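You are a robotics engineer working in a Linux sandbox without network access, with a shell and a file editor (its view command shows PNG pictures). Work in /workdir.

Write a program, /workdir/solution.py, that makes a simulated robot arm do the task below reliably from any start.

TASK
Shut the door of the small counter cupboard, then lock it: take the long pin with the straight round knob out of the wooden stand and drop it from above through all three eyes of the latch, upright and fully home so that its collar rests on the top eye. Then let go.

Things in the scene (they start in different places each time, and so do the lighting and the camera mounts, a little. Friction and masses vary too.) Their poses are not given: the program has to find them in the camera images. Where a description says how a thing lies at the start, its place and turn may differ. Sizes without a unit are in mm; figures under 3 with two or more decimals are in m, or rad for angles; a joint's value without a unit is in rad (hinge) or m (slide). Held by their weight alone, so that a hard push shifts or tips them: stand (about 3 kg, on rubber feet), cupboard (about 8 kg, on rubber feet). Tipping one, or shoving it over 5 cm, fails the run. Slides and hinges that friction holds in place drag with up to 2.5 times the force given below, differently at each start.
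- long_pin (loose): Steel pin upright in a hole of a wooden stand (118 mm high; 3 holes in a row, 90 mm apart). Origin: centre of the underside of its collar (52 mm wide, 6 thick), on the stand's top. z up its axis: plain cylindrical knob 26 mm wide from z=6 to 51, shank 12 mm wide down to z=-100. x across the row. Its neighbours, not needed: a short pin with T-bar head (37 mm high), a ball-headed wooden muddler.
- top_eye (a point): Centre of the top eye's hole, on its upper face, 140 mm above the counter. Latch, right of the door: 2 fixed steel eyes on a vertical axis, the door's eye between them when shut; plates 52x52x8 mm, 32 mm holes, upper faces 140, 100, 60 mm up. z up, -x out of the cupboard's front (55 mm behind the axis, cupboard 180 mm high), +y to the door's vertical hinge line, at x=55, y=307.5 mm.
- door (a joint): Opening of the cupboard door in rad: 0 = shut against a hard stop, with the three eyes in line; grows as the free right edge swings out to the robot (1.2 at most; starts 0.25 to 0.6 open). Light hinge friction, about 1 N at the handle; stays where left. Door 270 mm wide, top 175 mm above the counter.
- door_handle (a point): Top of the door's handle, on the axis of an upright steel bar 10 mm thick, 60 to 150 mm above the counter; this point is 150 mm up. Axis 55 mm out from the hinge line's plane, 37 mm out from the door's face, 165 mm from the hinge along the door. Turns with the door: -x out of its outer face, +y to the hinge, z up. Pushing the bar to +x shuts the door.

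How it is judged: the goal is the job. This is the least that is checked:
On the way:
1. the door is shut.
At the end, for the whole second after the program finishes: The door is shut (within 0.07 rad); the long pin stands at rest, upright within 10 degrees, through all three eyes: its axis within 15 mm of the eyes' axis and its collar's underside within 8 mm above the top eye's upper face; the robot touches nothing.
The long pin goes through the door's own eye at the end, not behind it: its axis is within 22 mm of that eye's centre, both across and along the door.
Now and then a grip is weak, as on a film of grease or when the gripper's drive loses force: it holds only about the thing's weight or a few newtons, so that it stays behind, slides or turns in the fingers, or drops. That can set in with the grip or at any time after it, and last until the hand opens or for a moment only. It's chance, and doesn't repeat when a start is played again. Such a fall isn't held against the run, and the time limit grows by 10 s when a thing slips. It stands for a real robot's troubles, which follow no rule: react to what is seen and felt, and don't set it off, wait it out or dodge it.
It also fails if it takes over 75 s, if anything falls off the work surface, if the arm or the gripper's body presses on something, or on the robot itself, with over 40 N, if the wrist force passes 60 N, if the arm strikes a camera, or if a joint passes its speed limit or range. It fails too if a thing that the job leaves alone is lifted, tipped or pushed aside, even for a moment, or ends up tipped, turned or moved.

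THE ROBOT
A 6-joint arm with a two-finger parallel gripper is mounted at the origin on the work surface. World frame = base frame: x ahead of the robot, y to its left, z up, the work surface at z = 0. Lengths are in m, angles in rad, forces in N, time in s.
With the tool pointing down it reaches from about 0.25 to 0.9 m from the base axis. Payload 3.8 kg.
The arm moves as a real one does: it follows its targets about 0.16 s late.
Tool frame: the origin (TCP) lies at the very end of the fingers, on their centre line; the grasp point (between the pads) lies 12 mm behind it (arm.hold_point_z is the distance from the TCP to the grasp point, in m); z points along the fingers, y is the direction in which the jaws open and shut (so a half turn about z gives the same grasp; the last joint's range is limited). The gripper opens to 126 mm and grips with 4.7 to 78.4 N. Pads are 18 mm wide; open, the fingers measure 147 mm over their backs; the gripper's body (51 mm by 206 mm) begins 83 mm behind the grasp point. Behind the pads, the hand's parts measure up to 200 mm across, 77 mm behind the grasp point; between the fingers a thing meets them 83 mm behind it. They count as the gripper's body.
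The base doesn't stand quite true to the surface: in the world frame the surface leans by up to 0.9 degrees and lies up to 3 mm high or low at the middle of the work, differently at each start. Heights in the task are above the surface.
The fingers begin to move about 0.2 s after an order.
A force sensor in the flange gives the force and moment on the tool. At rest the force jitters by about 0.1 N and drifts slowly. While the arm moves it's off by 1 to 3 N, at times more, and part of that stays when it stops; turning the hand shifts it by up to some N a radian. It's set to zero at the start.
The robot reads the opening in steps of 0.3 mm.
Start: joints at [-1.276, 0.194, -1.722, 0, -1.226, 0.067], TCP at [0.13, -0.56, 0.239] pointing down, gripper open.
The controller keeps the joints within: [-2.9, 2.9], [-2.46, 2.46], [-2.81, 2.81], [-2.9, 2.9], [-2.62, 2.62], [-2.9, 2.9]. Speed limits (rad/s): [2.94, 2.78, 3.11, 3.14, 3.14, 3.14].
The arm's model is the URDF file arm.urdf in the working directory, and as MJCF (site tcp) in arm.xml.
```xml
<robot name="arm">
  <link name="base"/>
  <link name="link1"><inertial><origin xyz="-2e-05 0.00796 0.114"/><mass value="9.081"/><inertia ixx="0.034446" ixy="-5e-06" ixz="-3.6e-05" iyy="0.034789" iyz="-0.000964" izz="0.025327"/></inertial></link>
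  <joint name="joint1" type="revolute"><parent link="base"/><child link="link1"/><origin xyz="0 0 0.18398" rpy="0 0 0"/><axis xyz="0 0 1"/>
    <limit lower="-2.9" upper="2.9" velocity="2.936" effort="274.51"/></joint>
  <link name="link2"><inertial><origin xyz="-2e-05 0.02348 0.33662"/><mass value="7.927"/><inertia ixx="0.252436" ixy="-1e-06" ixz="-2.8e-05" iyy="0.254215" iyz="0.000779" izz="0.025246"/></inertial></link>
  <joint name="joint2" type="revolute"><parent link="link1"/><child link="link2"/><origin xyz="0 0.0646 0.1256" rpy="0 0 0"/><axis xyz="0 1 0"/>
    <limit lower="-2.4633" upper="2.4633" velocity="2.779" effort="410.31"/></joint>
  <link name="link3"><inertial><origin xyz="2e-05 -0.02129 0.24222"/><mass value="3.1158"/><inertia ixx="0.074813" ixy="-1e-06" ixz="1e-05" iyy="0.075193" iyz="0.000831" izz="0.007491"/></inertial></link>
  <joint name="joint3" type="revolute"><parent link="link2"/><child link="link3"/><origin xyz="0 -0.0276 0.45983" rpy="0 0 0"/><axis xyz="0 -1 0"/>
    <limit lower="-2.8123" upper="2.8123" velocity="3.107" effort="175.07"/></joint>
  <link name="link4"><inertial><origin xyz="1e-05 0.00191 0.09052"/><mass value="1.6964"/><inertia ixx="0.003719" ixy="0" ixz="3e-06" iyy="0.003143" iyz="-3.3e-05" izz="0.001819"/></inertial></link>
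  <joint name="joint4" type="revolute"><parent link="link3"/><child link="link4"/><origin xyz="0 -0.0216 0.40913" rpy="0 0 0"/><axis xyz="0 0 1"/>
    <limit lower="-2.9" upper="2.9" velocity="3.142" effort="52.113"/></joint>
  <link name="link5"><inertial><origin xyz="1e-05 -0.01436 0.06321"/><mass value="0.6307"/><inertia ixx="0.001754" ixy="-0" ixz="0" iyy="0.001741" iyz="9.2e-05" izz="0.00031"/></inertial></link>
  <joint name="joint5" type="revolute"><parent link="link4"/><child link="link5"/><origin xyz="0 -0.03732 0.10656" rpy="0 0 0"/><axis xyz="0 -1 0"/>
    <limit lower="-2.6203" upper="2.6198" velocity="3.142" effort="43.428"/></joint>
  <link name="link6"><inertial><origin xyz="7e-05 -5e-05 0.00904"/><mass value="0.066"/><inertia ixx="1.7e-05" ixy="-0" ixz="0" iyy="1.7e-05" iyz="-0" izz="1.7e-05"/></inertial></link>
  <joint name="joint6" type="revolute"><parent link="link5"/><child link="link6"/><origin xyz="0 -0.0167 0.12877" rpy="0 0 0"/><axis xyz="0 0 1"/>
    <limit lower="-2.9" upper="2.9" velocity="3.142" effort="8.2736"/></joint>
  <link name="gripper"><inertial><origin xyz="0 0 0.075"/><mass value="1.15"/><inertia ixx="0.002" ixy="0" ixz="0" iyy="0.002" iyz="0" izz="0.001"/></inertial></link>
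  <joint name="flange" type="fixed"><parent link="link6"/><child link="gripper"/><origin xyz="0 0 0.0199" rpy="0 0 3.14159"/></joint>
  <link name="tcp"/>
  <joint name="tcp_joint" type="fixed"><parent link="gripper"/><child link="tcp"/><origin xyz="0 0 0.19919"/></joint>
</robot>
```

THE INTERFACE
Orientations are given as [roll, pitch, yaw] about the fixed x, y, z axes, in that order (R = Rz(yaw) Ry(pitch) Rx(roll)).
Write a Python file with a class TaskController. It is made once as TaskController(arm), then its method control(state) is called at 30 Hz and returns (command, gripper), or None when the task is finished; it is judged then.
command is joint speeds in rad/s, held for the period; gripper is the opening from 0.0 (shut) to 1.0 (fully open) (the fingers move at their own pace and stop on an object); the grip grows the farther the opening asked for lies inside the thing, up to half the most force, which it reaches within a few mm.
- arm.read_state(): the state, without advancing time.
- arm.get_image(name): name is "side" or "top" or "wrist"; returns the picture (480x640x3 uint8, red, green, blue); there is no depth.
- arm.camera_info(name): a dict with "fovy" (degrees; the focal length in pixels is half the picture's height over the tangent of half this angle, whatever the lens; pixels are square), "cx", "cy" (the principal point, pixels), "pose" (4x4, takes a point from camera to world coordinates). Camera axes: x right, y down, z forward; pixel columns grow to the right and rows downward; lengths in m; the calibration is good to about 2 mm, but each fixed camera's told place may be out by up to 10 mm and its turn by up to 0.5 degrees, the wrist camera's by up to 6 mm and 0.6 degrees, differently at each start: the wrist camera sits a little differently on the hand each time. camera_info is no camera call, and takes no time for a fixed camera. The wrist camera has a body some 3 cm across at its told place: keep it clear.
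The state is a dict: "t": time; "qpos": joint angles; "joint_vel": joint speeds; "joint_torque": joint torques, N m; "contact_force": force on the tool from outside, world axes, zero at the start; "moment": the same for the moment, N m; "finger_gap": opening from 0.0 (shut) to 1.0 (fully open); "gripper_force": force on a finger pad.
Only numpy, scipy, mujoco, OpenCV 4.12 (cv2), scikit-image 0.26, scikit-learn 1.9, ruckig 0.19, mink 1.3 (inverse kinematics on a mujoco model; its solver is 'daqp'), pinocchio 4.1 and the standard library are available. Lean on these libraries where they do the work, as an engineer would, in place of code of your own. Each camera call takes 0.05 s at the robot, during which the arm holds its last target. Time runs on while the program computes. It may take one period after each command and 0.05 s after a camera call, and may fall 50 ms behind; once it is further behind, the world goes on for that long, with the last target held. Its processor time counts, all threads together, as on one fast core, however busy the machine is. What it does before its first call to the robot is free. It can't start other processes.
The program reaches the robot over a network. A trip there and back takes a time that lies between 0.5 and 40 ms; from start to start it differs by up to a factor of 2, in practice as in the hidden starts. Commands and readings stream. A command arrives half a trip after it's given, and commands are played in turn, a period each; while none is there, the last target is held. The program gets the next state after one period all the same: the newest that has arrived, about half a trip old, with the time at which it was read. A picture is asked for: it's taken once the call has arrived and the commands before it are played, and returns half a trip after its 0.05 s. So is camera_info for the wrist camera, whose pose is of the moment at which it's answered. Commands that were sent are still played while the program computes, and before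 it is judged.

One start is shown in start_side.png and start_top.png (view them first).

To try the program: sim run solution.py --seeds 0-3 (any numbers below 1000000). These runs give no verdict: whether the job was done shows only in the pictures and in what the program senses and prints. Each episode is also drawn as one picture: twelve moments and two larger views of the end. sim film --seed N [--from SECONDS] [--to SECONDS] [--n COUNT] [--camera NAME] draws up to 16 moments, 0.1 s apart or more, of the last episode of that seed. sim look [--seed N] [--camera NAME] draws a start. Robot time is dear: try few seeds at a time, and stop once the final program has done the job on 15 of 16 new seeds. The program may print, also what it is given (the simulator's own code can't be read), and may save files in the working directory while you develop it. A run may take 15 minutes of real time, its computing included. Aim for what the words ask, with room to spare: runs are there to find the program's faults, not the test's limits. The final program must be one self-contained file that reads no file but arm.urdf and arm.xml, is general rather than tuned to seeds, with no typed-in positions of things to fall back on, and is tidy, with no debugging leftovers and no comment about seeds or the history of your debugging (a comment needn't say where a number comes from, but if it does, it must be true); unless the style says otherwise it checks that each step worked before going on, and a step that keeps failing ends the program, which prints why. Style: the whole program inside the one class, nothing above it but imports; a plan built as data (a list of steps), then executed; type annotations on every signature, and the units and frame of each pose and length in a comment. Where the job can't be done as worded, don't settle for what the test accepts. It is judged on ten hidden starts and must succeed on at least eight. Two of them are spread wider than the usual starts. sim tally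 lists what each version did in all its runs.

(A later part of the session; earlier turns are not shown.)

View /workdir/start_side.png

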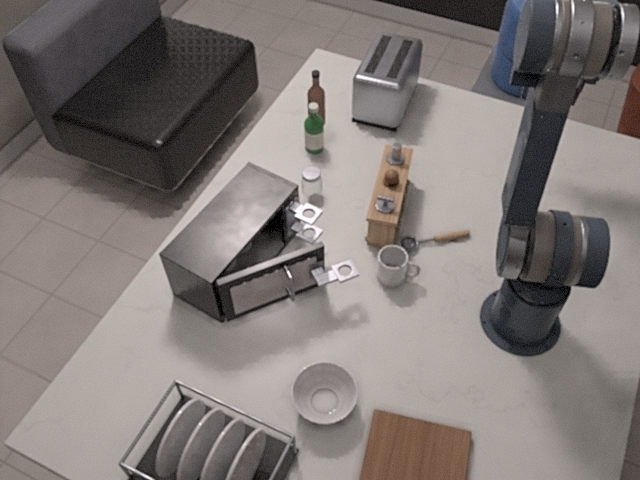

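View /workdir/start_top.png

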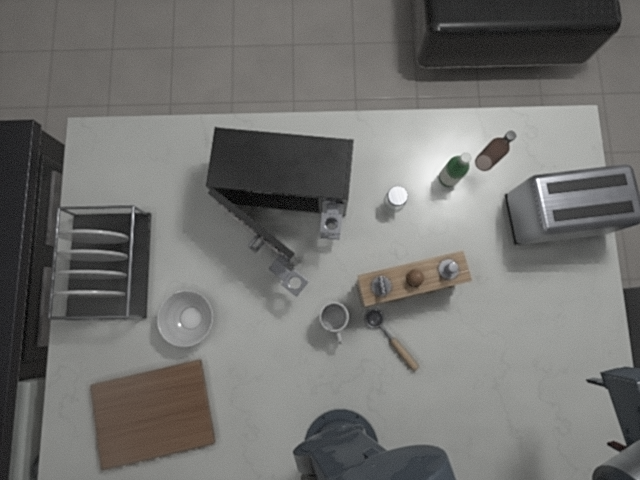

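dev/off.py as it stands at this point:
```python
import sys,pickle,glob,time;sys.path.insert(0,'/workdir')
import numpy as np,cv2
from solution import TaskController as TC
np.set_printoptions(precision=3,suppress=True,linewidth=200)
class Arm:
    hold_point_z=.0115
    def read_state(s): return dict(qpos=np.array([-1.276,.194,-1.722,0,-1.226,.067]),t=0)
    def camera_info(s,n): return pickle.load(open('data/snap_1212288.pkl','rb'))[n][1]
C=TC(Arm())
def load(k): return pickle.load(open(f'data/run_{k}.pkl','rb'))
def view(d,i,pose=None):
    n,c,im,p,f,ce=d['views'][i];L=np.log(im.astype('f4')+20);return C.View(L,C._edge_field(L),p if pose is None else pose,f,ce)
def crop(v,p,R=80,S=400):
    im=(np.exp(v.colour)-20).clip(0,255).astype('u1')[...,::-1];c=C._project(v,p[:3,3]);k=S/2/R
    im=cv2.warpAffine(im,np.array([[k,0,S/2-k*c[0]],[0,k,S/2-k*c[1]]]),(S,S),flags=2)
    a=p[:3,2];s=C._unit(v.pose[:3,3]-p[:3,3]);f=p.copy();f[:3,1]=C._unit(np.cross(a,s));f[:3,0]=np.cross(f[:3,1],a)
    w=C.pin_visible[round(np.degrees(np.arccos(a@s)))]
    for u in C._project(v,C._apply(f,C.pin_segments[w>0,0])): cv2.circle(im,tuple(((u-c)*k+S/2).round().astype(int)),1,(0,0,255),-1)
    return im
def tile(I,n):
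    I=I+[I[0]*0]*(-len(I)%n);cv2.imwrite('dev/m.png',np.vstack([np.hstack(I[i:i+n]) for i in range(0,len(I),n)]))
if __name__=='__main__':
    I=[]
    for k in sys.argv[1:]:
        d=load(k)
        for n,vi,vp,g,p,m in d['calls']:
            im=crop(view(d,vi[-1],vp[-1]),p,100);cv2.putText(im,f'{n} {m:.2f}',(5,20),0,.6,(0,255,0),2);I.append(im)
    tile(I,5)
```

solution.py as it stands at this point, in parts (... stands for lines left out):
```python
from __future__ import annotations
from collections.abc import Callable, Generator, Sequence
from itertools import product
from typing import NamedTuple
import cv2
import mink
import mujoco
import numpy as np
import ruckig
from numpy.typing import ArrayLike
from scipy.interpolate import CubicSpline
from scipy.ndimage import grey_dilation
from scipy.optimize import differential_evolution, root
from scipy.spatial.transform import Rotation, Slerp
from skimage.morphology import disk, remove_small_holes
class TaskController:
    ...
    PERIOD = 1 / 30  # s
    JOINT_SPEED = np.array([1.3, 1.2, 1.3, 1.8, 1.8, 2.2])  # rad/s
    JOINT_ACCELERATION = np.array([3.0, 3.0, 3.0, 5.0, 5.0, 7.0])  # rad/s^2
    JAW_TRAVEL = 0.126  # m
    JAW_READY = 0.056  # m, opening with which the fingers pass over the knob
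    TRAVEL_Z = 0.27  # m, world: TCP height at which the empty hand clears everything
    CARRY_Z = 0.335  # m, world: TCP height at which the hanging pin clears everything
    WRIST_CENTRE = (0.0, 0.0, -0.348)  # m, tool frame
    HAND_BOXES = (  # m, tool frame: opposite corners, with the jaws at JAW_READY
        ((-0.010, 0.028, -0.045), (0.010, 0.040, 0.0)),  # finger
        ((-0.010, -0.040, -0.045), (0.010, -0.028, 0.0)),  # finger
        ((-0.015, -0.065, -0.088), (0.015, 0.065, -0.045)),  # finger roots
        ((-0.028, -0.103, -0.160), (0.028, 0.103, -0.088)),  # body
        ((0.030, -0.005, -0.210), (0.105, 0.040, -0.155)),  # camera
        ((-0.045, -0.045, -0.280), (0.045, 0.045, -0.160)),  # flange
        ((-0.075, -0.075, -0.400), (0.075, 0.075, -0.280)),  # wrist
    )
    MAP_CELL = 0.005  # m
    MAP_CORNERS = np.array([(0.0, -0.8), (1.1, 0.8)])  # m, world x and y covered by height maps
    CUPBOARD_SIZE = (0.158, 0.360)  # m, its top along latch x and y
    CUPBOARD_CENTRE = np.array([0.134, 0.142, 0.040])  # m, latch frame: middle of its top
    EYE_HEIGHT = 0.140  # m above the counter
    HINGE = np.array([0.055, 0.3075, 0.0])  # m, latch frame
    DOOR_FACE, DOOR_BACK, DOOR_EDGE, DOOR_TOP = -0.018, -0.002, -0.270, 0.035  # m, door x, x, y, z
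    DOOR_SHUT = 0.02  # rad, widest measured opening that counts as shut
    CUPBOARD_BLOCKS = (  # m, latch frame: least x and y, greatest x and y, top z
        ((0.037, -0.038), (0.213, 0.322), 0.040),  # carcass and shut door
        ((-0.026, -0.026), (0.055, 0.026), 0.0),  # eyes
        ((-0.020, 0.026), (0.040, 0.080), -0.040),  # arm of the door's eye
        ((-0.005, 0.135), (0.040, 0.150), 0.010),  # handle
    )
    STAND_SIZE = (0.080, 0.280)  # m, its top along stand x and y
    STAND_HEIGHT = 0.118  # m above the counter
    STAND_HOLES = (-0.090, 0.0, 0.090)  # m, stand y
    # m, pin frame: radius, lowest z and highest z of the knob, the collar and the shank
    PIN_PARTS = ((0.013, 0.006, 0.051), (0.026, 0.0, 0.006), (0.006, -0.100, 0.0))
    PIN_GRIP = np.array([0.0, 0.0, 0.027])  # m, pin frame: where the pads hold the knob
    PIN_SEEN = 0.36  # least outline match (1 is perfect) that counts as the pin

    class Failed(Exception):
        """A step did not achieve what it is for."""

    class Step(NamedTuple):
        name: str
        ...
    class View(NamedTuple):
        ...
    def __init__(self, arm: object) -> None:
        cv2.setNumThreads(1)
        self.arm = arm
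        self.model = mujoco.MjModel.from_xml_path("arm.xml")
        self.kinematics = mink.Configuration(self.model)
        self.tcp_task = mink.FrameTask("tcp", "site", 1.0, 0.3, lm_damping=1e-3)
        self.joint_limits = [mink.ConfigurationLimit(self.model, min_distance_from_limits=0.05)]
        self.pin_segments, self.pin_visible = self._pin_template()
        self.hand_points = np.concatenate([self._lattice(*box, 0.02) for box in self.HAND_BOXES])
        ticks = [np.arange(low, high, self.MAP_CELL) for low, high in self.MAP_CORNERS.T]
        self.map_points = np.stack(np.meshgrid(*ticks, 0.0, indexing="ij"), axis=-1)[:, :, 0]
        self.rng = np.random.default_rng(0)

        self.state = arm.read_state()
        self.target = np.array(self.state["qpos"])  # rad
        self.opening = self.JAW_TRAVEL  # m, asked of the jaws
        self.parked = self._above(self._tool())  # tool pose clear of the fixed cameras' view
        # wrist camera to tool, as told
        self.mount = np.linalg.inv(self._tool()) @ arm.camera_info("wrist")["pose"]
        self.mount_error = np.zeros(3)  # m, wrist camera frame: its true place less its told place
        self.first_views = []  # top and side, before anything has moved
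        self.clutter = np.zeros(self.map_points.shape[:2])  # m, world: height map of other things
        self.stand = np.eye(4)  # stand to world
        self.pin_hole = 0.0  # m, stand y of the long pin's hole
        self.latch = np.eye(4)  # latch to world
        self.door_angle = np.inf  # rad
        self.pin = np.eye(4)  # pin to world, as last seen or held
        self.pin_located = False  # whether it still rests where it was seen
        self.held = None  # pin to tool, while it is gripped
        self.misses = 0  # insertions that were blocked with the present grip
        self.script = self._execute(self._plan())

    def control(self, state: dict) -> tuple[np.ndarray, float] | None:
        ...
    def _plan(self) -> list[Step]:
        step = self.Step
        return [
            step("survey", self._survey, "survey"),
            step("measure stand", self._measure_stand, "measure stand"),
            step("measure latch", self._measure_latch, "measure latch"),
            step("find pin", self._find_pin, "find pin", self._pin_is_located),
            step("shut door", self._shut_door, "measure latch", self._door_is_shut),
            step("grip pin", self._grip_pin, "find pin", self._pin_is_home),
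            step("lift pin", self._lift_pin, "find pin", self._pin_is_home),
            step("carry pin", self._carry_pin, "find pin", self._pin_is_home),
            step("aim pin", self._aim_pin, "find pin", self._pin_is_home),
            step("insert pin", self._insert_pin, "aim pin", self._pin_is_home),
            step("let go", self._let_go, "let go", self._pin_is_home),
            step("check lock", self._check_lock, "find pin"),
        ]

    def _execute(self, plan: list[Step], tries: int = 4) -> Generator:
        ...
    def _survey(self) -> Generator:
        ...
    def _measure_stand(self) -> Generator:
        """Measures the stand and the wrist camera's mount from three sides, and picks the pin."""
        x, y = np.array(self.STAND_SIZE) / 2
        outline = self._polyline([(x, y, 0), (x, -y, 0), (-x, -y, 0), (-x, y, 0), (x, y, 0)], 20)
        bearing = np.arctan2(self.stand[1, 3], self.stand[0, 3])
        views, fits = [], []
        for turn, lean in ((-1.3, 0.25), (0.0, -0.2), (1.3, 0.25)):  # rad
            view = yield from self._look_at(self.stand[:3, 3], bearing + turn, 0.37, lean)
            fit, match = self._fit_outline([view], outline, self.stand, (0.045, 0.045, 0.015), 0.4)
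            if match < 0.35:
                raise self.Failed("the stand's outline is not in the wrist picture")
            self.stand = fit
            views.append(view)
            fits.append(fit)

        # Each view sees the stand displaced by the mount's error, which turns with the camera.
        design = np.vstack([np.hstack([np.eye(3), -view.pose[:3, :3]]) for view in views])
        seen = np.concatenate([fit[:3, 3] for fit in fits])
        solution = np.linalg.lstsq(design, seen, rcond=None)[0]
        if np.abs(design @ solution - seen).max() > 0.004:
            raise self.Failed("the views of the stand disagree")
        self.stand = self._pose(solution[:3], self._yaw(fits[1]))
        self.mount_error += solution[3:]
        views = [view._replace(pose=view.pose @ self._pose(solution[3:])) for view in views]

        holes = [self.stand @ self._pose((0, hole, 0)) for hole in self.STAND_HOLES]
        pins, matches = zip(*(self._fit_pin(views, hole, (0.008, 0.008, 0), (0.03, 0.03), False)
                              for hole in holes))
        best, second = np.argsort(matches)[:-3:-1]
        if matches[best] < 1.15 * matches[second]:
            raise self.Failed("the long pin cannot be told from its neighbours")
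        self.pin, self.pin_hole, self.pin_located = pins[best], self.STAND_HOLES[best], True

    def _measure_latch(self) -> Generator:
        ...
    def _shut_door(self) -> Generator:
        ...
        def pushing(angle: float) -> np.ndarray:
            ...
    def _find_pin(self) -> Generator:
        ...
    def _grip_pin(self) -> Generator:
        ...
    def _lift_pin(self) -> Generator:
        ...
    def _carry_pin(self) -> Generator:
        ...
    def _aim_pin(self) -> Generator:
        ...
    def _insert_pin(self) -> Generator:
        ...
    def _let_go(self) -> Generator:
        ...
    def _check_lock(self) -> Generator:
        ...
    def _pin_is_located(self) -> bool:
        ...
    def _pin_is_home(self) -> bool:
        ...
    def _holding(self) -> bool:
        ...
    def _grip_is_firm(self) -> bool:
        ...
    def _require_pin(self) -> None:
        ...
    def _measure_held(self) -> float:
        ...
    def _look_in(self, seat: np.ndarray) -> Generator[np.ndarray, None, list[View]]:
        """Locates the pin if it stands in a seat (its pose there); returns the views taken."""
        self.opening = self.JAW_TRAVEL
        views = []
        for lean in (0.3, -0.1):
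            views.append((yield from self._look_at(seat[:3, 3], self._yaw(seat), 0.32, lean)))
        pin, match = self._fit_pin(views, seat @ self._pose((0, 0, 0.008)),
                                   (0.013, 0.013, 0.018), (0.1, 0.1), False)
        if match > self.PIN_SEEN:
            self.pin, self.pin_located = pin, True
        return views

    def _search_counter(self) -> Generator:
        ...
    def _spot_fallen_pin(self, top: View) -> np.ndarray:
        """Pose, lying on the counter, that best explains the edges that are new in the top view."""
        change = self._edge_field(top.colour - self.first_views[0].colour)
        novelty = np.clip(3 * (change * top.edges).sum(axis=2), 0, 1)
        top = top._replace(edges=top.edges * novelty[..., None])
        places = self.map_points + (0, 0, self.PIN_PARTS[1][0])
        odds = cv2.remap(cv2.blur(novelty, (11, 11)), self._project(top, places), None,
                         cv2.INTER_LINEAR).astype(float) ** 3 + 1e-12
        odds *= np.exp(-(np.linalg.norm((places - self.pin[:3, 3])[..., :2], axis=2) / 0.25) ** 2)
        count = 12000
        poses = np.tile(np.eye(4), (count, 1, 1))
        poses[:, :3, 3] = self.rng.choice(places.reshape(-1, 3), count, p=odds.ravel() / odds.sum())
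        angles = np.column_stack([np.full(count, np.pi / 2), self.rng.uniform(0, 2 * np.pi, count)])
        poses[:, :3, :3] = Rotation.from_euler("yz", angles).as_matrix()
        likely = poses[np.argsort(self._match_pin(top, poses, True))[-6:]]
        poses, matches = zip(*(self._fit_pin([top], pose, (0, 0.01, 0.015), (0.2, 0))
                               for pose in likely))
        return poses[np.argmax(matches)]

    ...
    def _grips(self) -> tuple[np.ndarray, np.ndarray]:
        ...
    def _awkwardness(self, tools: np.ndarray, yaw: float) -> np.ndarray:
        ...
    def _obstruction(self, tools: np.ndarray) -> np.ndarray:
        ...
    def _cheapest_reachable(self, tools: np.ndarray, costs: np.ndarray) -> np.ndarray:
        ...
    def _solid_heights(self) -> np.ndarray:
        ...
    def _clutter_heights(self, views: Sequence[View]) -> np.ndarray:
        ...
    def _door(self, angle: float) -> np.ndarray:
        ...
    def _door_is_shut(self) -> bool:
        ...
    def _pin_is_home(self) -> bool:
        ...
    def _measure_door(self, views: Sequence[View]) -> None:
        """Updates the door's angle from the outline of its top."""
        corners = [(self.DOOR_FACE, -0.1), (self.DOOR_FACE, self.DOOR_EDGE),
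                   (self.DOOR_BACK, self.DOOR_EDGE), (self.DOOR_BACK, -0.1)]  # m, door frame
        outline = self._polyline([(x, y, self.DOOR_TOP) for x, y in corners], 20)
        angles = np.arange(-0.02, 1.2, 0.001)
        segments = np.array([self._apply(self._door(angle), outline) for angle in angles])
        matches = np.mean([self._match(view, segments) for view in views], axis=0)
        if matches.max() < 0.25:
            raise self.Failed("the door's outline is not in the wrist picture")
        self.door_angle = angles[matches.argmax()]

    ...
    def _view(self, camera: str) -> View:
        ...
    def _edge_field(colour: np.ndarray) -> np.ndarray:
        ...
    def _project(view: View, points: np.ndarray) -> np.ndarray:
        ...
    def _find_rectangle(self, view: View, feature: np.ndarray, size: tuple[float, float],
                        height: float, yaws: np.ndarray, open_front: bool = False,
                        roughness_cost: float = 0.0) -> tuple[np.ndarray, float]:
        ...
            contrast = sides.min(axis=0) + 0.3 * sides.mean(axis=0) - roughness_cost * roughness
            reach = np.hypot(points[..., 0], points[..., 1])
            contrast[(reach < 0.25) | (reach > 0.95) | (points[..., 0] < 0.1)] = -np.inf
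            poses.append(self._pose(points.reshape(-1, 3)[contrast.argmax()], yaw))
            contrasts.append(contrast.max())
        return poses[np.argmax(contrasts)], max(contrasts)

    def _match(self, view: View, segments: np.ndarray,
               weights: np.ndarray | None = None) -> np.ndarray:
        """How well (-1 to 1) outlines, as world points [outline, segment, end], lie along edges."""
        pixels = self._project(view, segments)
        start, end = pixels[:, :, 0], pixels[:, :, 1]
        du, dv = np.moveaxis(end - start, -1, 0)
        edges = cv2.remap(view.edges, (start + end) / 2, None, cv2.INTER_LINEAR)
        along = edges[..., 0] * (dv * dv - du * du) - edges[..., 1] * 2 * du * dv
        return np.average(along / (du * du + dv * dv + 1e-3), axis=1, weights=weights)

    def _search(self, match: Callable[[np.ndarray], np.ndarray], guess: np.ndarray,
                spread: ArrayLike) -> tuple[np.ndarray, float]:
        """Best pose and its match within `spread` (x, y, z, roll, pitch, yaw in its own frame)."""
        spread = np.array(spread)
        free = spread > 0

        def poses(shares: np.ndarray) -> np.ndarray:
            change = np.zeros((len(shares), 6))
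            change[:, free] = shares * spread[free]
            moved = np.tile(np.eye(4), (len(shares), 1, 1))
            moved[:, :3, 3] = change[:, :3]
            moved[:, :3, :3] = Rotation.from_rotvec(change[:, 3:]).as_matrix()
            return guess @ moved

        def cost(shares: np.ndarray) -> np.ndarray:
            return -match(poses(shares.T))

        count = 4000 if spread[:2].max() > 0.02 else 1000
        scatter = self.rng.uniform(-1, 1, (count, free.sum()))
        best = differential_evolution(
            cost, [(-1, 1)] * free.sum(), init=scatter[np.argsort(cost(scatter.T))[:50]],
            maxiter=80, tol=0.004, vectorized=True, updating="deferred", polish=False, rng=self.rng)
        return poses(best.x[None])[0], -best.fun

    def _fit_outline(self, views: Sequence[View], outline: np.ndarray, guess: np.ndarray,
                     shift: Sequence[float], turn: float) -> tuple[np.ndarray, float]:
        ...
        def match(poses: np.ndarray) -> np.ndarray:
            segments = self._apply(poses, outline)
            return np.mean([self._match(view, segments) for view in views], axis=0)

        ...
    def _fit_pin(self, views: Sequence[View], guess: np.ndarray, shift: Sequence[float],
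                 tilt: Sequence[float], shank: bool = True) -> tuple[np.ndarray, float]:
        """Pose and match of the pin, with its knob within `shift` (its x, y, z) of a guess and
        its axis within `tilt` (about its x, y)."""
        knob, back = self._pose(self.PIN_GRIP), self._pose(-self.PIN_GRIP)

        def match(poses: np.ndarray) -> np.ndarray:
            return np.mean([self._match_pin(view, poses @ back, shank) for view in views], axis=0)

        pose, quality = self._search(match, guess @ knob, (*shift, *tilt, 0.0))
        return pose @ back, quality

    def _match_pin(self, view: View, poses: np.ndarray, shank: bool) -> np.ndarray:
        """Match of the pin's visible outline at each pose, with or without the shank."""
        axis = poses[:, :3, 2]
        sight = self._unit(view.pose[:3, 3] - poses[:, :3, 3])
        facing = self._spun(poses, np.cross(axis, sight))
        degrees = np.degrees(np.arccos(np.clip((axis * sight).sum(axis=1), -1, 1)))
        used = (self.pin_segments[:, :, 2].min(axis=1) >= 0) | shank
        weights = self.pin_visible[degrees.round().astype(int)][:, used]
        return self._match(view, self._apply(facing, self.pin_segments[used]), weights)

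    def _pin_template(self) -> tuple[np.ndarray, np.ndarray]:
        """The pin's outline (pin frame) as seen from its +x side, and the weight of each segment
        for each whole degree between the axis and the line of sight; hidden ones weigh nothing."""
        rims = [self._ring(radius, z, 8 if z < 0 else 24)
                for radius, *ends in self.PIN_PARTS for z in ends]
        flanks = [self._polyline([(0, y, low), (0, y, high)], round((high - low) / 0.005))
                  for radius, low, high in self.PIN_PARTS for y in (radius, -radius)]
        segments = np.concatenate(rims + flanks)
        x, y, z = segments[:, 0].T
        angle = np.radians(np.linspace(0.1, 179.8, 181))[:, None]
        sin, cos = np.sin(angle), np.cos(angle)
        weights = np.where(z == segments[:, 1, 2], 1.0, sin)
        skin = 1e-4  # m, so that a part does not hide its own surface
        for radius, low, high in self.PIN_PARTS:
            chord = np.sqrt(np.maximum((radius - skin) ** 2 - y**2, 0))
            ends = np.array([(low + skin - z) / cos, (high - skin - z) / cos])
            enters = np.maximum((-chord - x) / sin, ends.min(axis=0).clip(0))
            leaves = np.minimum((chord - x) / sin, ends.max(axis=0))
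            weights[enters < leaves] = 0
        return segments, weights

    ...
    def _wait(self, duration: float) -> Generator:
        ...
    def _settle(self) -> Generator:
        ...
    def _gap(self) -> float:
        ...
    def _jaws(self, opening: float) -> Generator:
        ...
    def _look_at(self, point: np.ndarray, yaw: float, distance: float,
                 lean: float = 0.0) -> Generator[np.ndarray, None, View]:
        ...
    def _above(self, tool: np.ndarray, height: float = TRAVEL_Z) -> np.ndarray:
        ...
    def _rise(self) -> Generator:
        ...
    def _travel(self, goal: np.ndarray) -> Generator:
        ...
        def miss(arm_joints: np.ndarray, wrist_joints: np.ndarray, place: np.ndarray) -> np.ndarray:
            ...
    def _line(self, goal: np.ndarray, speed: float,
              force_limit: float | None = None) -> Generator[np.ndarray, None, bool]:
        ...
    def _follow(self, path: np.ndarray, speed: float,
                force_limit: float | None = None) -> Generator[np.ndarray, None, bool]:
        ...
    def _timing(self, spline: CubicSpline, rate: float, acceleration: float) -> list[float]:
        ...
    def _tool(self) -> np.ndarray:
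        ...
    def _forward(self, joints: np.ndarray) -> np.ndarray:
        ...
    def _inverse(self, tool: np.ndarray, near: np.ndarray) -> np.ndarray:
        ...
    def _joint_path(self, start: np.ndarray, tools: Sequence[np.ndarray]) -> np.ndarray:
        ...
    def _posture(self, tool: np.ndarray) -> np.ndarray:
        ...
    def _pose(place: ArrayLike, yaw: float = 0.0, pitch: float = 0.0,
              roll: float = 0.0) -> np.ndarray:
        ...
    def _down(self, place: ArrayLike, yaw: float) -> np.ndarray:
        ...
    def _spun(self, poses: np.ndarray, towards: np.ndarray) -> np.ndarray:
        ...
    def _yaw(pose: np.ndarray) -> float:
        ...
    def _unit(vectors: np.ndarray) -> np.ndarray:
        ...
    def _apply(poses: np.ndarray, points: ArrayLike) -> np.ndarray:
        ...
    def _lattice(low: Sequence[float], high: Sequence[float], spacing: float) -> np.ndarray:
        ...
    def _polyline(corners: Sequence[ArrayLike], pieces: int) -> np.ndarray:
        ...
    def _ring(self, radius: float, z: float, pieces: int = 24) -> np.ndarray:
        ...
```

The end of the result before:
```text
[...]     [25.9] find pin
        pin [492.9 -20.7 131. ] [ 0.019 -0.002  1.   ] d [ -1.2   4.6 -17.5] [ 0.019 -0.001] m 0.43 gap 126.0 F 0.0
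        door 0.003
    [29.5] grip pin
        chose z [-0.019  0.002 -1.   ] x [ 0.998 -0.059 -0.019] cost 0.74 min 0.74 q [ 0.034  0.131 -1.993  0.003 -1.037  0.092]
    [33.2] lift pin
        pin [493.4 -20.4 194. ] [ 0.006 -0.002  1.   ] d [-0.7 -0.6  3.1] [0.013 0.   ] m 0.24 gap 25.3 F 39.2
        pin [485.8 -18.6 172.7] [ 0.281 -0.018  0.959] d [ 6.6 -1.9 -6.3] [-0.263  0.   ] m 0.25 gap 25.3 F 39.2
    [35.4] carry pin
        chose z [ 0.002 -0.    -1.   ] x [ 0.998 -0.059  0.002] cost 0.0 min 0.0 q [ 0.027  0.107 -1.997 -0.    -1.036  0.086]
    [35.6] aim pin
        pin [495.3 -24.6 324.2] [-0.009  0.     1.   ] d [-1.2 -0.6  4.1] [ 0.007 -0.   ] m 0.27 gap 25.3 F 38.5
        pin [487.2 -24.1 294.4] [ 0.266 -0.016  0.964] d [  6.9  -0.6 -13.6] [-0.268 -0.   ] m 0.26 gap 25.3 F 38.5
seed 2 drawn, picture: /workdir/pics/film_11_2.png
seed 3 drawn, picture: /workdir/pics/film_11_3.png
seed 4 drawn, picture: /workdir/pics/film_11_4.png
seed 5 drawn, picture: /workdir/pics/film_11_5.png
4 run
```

```bash
cd /workdir; cat > dev/t5.py <<'E'
import sys;sys.path.insert(0,'dev')
from off import *
I=[]
for k in(74188,39828,8405):
    d=load(k);T=[i for i,v in enumerate(d['views']) if v[1]=='top'];print(k,[(i,v[1]) for i,v in enumerate(d['views'])])
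    a,b=view(d,T[0]),view(d,T[1])
    ch=C._edge_field(b.colour-a.colour);nov=np.clip(3*(ch*b.edges).sum(2),0,1)
    up=lambda x:cv2.resize(x[130:370,230:550],None,fx=2,fy=2,interpolation=2)
    I+=[up(d['views'][T[1]][2][...,::-1]),up(np.dstack([nov*255]*3).astype('u1')),d['views'][T[1]+3][2][...,::-1]]
tile(I,3)
E
python dev/t5.py
```

View /workdir/dev/m.png

```text
74188 [(0, 'top'), (1, 'side'), (2, 'wrist'), (3, 'wrist'), (4, 'wrist'), (5, 'wrist'), (6, 'wrist'), (7, 'wrist'), (8, 'wrist'), (9, 'wrist'), (10, 'wrist'), (11, 'top'), (12, 'side'), (13, 'wrist'), (14, 'wrist'), (15, 'wrist'), (16, 'top'), (17, 'side'), (18, 'wrist'), (19, 'wrist'), (20, 'wrist'), (21, 'top'), (22, 'side'), (23, 'wrist'), (24, 'wrist'), (25, 'wrist'), (26, 'top'), (27, 'side'), (28, 'wrist'), (29, 'wrist'), (30, 'wrist')]
39828 [(0, 'top'), (1, 'side'), (2, 'wrist'), (3, 'wrist'), (4, 'wrist'), (5, 'wrist'), (6, 'wrist'), (7, 'wrist'), (8, 'wrist'), (9, 'wrist'), (10, 'wrist'), (11, 'top'), (12, 'side'), (13, 'wrist'), (14, 'wrist'), (15, 'wrist'), (16, 'wrist'), (17, 'top'), (18, 'side'), (19, 'wrist'), (20, 'top'), (21, 'side'), (22, 'wrist'), (23, 'top'), (24, 'side'), (25, 'wrist'), (26, 'wrist'), (27, 'wrist')]
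8405 [(0, 'top'), (1, 'side'), (2, 'wrist'), (3, 'wrist'), (4, 'wrist'), (5, 'wrist'), (6, 'wrist'), (7, 'wrist'), (8, 'wrist'), (9, 'wrist'), (10, 'wrist'), (11, 'top'), (12, 'side'), (13, 'wrist'), (14, 'wrist'), (15, 'wrist'), (16, 'wrist'), (17, 'wrist'), (18, 'top'), (19, 'side'), (20, 'wrist'), (21, 'wrist'), (22, 'wrist'), (23, 'wrist'), (24, 'wrist'), (25, 'top'), (26, 'side'), (27, 'wrist')]
```

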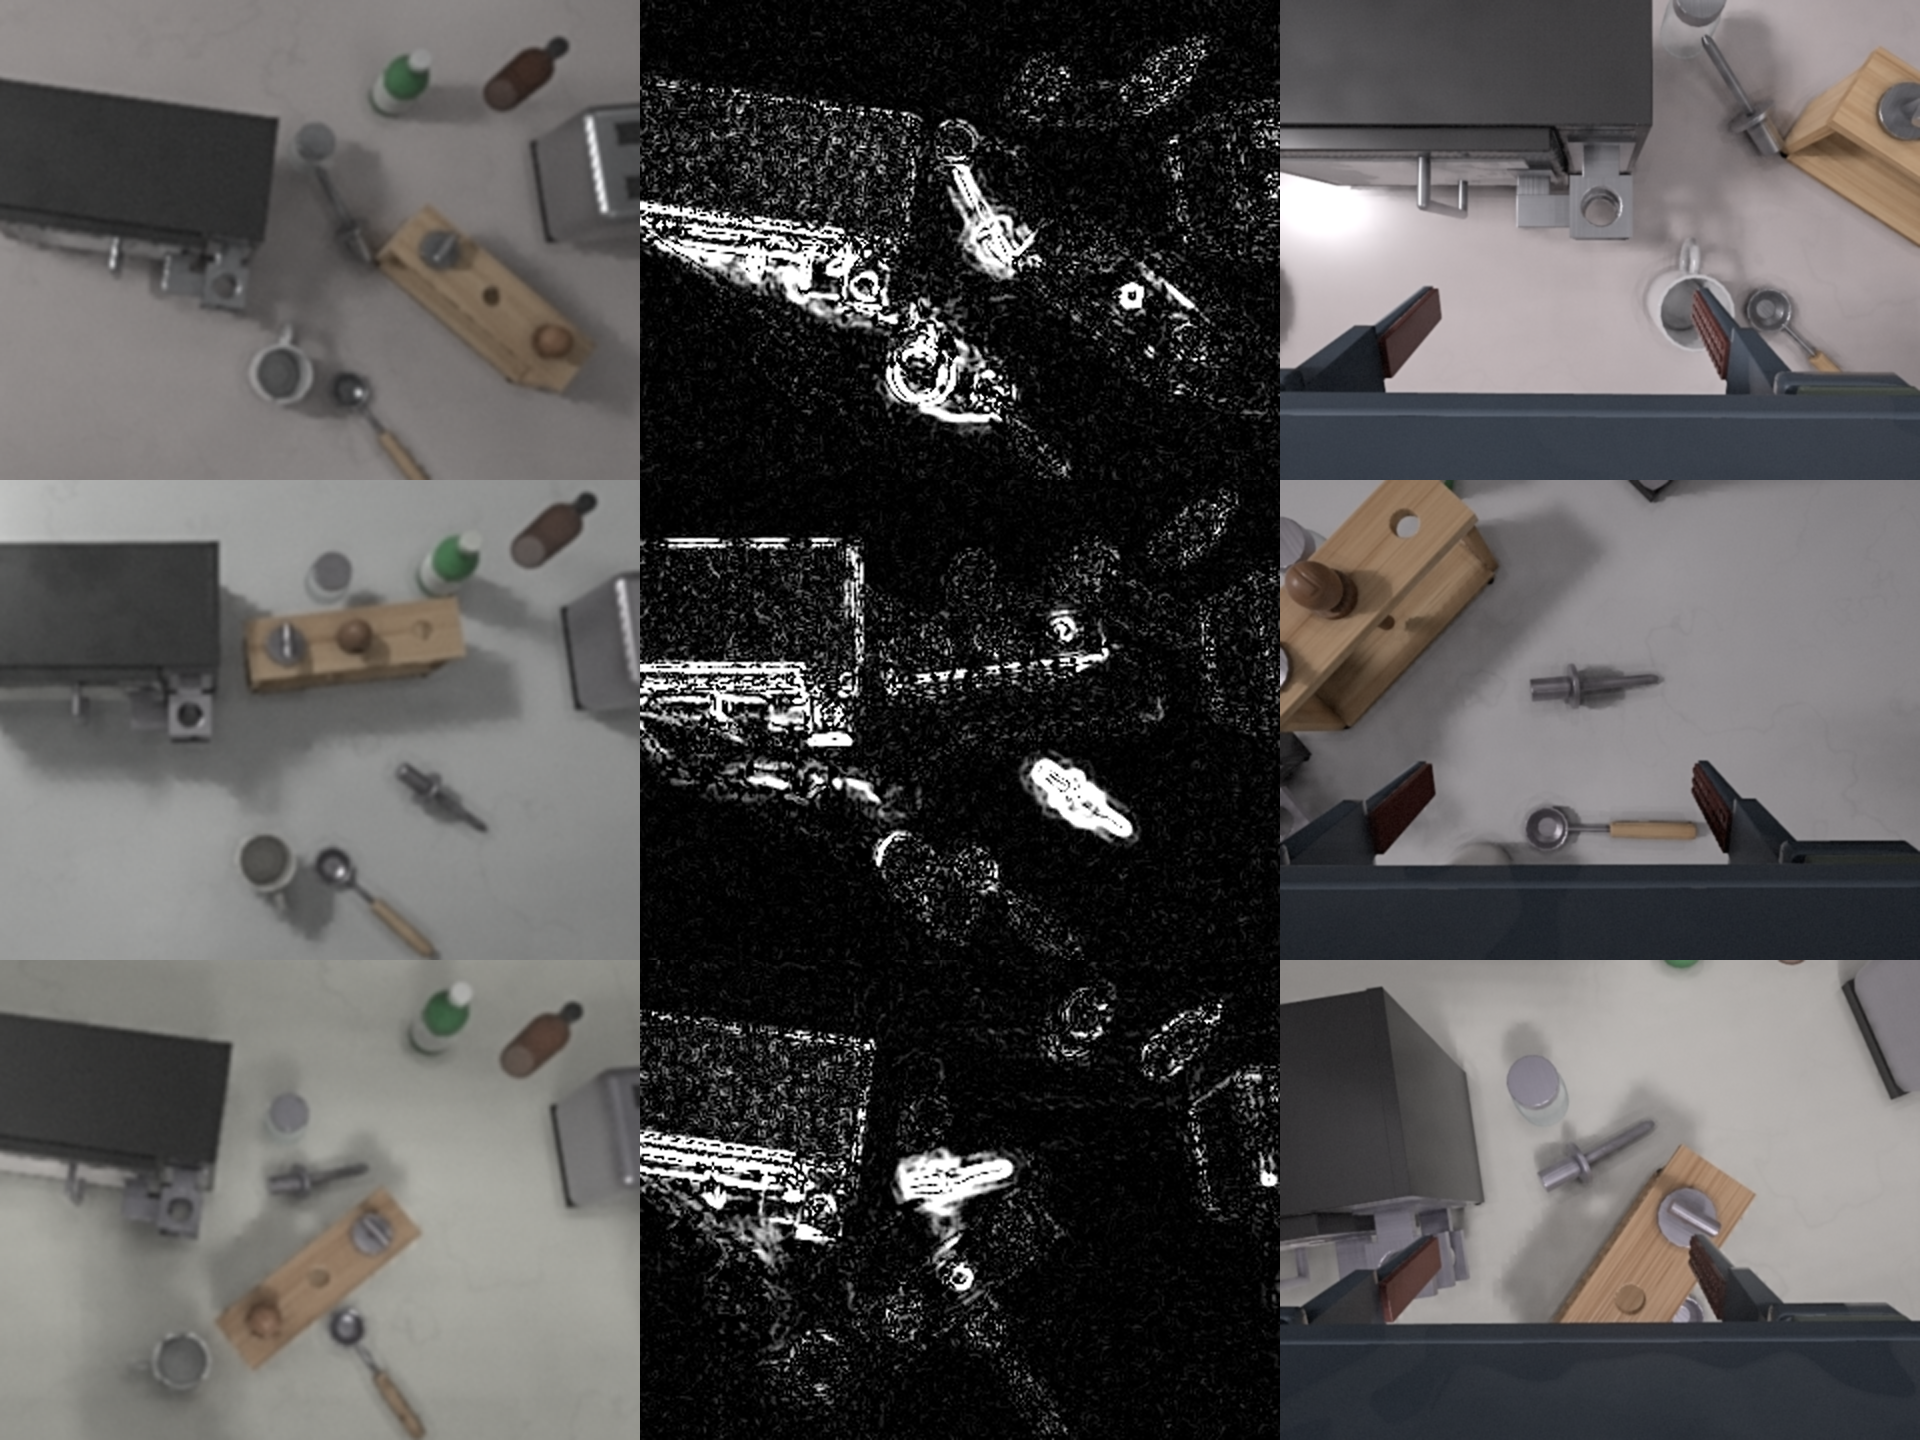

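```bash
cd /workdir; cat > dev/ed.py <<'E'
s=open('solution.py').read()
def between(a,b,new):
    global s
    i=s.index(a);j=s.index(b,i);s=s[:i]+new+s[j:]
def rep(a,b):
    global s
    assert s.count(a)==1,(s.count(a),a)
    s=s.replace(a,b)
def save(): open('solution.py','w').write(s)
E
python - <<'E'
import sys;sys.path.insert(0,'dev')
from ed import *
rep("""    PIN_SEEN =""","""    # How much the knob's end, the knob's sides, the collar and the shank count in a match.
    PIN_LOOSE, PIN_SEATED = (0.6, 1, 1, 1.4), (1, 0.4, 1, 0)
    PIN_HELD, PIN_HELD_ASKEW = (1, 0, 1, 0), (0, 0, 1, 1)
    PIN_SEEN =""")
rep("(0.03, 0.03), False)","(0.03, 0.03), self.PIN_SEATED)")
rep("(0.1, 0.1), False)","(0.1, 0.1), self.PIN_SEATED)")
rep("tilt: Sequence[float], shank: bool = True)","tilt: Sequence[float], parts: Sequence[float] = PIN_LOOSE)")
rep("poses @ back, shank)","poses @ back, parts)")
rep("poses, True))[-6:]","poses, self.PIN_LOOSE))[-6:]")
between("    def _match(self","    def _search(self",'''    def _match(self, view: View, segments: np.ndarray) -> np.ndarray:
        """How well (-1 to 1) each world segment [outline, segment, end, xyz] lies along an edge."""
        pixels = self._project(view, segments)
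        start, end = pixels[:, :, 0], pixels[:, :, 1]
        du, dv = np.moveaxis(end - start, -1, 0)
        edges = cv2.remap(view.edges, (start + end) / 2, None, cv2.INTER_LINEAR)
        along = edges[..., 0] * (dv * dv - du * du) - edges[..., 1] * 2 * du * dv
        return along / (du * du + dv * dv + 1e-3)

''')
rep("matches = np.mean([self._match(view, segments) for view in views], axis=0)","matches = np.mean([self._match(view, segments) for view in views], axis=(0, 2))")
rep("return np.mean([self._match(view, segments) for view in views], axis=0)","return np.mean([self._match(view, segments) for view in views], axis=(0, 2))")
between("    def _match_pin","        x, y, z = segments",'''    def _match_pin(self, view: View, poses: np.ndarray, parts: Sequence[float]) -> np.ndarray:
        """Match of the pin's visible outline at each pose. It is the geometric mean over the
        parts, so that a look-alike of just one part scores low."""
        axis = poses[:, :3, 2]
        sight = self._unit(view.pose[:3, 3] - poses[:, :3, 3])
        facing = self._spun(poses, np.cross(axis, sight))
        degrees = np.degrees(np.arccos((axis * sight).sum(axis=1).clip(-1, 1))).round().astype(int)
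        match = np.ones(len(poses))
        for (segments, visible), weight in zip(self.pin_outline, parts):
            if weight:
                along = self._match(view, self._apply(facing, segments))
                mean = np.average(along, axis=1, weights=visible[degrees] + 1e-6)
                match *= np.maximum(mean, 0.03 + 0.02 * mean) ** (weight / sum(parts))
        return match

    def _pin_outline(self) -> list[tuple[np.ndarray, np.ndarray]]:
        """Segments (pin frame, seen from its +x side) and their visibility, for the knob's end,
        the knob's sides, the collar and the shank."""
        def flanks(radius: float, low: float, high: float, pieces: int) -> np.ndarray:
            return np.concatenate([self._polyline([(0, y, low), (0, y, high)], pieces)
                                   for y in (radius, -radius)])

        knob, collar, shank = self.PIN_PARTS
        parts = [self._ring(knob[0], knob[2]),
                 flanks(*knob, 8),
                 np.concatenate([self._ring(collar[0], z) for z in collar[1:]]),
                 flanks(*shank, 16)]
        return [(segments, self._pin_visibility(segments)) for segments in parts]

    def _pin_visibility(self, segments: np.ndarray) -> np.ndarray:
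        """Whether each segment is clear of the pin's own parts, for each whole degree between
        the pin's axis and the line of sight."""
''')
rep("        weights = np.where(z == segments[:, 1, 2], 1.0, sin)\n","        visible = np.ones((len(angle), len(segments)), bool)\n")
rep("""            weights[enters < leaves] = 0
        return segments, weights""","""            visible &= enters >= leaves
        return visible""")
rep("self.pin_segments, self.pin_visible = self._pin_template()","self.pin_outline = self._pin_outline()")
save()
s=open('dev/off.py').read()
s=s.replace("w=C.pin_visible[round(np.degrees(np.arccos(a@s)))]","w=np.concatenate([S[V[round(np.degrees(np.arccos(a@s)))],0] for S,V in C.pin_outline])").replace("C.pin_segments[w>0,0]","w")
open('dev/off.py','w').write(s)
E
cat > dev/t6.py <<'E'
import sys;sys.path.insert(0,'dev')
from off import *
I=[]
for k in(81226,97856,74188,39828,8405):
    d=load(k);print(k);seen=set()
    for n,vi,vp,g,p,m in d['calls']:
        if tuple(vi) in seen and n!='measure stand' or d['views'][vi[0]][1]=='top': continue
        seen.add(tuple(vi));V=[view(d,i,q) for i,q in zip(vi,vp)];t=time.time()
        if n=='measure stand': r=[C._fit_pin(V,g,(.008,.008,0),(.03,.03),C.PIN_SEATED)]
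        elif len(vi)==2 or n in('check lock','locate pin'): r=[C._fit_pin(V,g,(.013,.013,.018),(.1,.1),C.PIN_SEATED)]
        elif len(vi)==3:
            r=[C._fit_pin(V,g,(.016,.025,.025),(.15,.4))];n='lying'
            if r[0][1]>.2:I+=[crop(v,r[0][0],100) for v in V]
        else:
            v=V[0];tool=v.pose@np.linalg.inv(d['mount']);tool[:3,3]=C._apply(g,C.PIN_GRIP)+tool[:3,2]*.0115
            for sg in(1,-1):
                P=C._apply(tool,[(x,sg*y,z) for x in(-.011,.011) for y in(.009,.029) for z in(.002,-.046)])
                cv2.fillConvexPoly(v.edges,cv2.convexHull(C._project(v,P).astype('i4')),(0,0))
            W=C.PIN_HELD if g[2,2]>.9 else C.PIN_HELD_ASKEW
            r=[C._fit_pin(V,g,(.005,.004,.006),(0,.03),W),C._fit_pin(V,g@C._pose((0,0,-.012)),(.007,.004,.022),(0,.3),W)]
            if k not in(81226,97856):I.append(crop(v,r[1][0],130))
        print(' ',n,*[f"{m:.2f} {(np.linalg.inv(g)@p)[:3,3]*1e3} {(np.linalg.inv(g)@p)[:2,2]} |" for p,m in r],round(time.time()-t,2))
tile(I,5)
E
python dev/t6.py
```

View /workdir/dev/m.png

```text
81226
  measure stand 0.25 [-1.019  4.553  0.012] [-0.004  0.03 ] | 0.09
  measure stand 0.16 [-0.246 -6.997  0.017] [ 0.03  -0.018] | 0.2
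  measure stand 0.56 [0.29  0.208 0.004] [-0.014 -0.009] | 0.07
  locate pin 0.55 [ 0.006 -2.703 -7.712] [-0.034  0.008] | 0.04
  grip pin 0.34 [-0.682 -1.584 -3.827] [-0.029 -0.   ] | 0.34 [-0.698 -1.585 -3.969] [-0.03 -0.  ] | 0.08
  lift pin 0.30 [-0.596 -1.559 -3.709] [-0.029 -0.   ] | 0.30 [-1.091 -2.111 -5.284] [-0.041 -0.   ] | 0.08
  carry pin 0.31 [-0.48  -1.587 -3.195] [-0.025 -0.   ] | 0.31 [-0.661 -1.583 -3.523] [-0.025 -0.   ] | 0.08
  insert pin 0.28 [ 0.06  -2.734 -1.951] [-0.027 -0.   ] | 0.25 [ -5.911  -3.995 -30.966] [0.146 0.   ] | 0.1
  check lock 0.48 [ -0.415  -1.761 -16.482] [-0.019  0.031] | 0.07
97856
  measure stand 0.42 [-1.926  1.395  0.005] [-0.015 -0.01 ] | 0.07
  measure stand 0.25 [2.523 2.816 0.024] [-0.03  0.03] | 0.15
  measure stand 0.13 [0.783 0.827 0.015] [0.016 0.03 ] | 0.1
  locate pin 0.53 [-2.554 -0.058 -3.666] [0.013 0.052] | 0.06
  grip pin 0.29 [-1.569 -1.281 -2.375] [ 0.001 -0.   ] | 0.31 [-1.988 -0.023 -6.148] [-0.048  0.   ] | 0.08
  lift pin 0.26 [-2.244  0.833 -5.637] [-0.017  0.   ] | 0.27 [ -3.674   0.292 -10.344] [-0.057  0.   ] | 0.09
  carry pin 0.28 [-2.456 -0.365 -5.343] [-0.026  0.   ] | 0.28 [-2.333 -0.066 -6.558] [-0.042  0.   ] | 0.09
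  insert pin 0.26 [-1.405  0.943 -3.843] [-0.03 -0.  ] | 0.30 [ -3.224   0.654 -11.225] [-0.073 -0.   ] | 0.12
  check lock 0.48 [ -0.406  -1.002 -15.04 ] [-0.023  0.026] | 0.06
74188
  measure stand 0.23 [0.873 0.883 0.013] [-0.011  0.029] | 0.09
  measure stand 0.47 [ 0.087 -0.264  0.011] [ 0.    -0.028] | 0.09
  measure stand 0.15 [-1.002  0.739  0.023] [-0.028  0.03 ] | 0.1
  lift pin 0.26 [ 2.919 -1.986 -5.511] [-0.001 -0.   ] | 0.28 [  1.791  -0.897 -11.673] [ 0.106 -0.   ] | 0.12
  find pin 0.26 [-13.563   0.972   6.927] [0.099 0.009] | 0.1
  find pin 0.27 [-13.851   1.038   6.522] [0.099 0.005] | 0.11
  find pin 0.24 [-6.151  0.683  4.022] [-0.047  0.014] | 0.11
  find pin 0.27 [-13.837   1.019   6.47 ] [0.098 0.004] | 0.11
  lying 0.19 [  8.851 -16.43   19.165] [0.263 0.017] | 0.34
39828
  measure stand 0.45 [-4.18   0.008  0.012] [ 0.028 -0.01 ] | 0.07
  measure stand 0.22 [3.294 2.685 0.019] [-0.026 -0.027] | 0.15
  measure stand 0.14 [-0.918  0.347  0.005] [-0.017  0.01 ] | 0.08
  lift pin 0.30 [ 4.146  1.42  -5.989] [-0.015 -0.   ] | 0.30 [ 4.737  1.293 -6.994] [-0.014 -0.   ] | 0.09
  find pin 0.34 [10.87   0.382 -6.974] [ 0.079 -0.02 ] | 0.11
  lying 0.50 [6.627 4.908 6.093] [-0.211  0.062] | 0.28
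  lift pin 0.07 [ 3.511 -1.427 -2.87 ] [ 0.015 -0.   ] | 0.11 [ -1.916  -2.112 -26.555] [-0.064  0.   ] | 0.14
  lying 0.13 [ 9.547 -3.789 -5.03 ] [ 0.218 -0.114] | 0.27
8405
  measure stand 0.15 [-0.112  2.224  0.02 ] [ 0.03  -0.023] | 0.12
  measure stand 0.51 [1.117 3.206 0.004] [0.007 0.016] | 0.07
  measure stand 0.18 [-0.383  1.252  0.013] [ 0.027 -0.015] | 0.1
  lift pin 0.27 [ 0.393 -0.121 -3.775] [0.018 0.   ] | 0.32 [  2.001  -0.697 -13.133] [0.065 0.   ] | 0.08
  find pin 0.25 [-12.203   1.494  -3.05 ] [ 0.075 -0.007] | 0.09
  lying 0.40 [-1.714 -5.967  0.03 ] [-0.208  0.076] | 0.29
  find pin 0.27 [-7.775  0.128 10.659] [-0.06   0.013] | 0.13
  lying 0.38 [-0.94  -6.697  1.703] [-0.215  0.082] | 0.31
  find pin 0.25 [-11.448   1.437  -3.679] [ 0.067 -0.006] | 0.11
```

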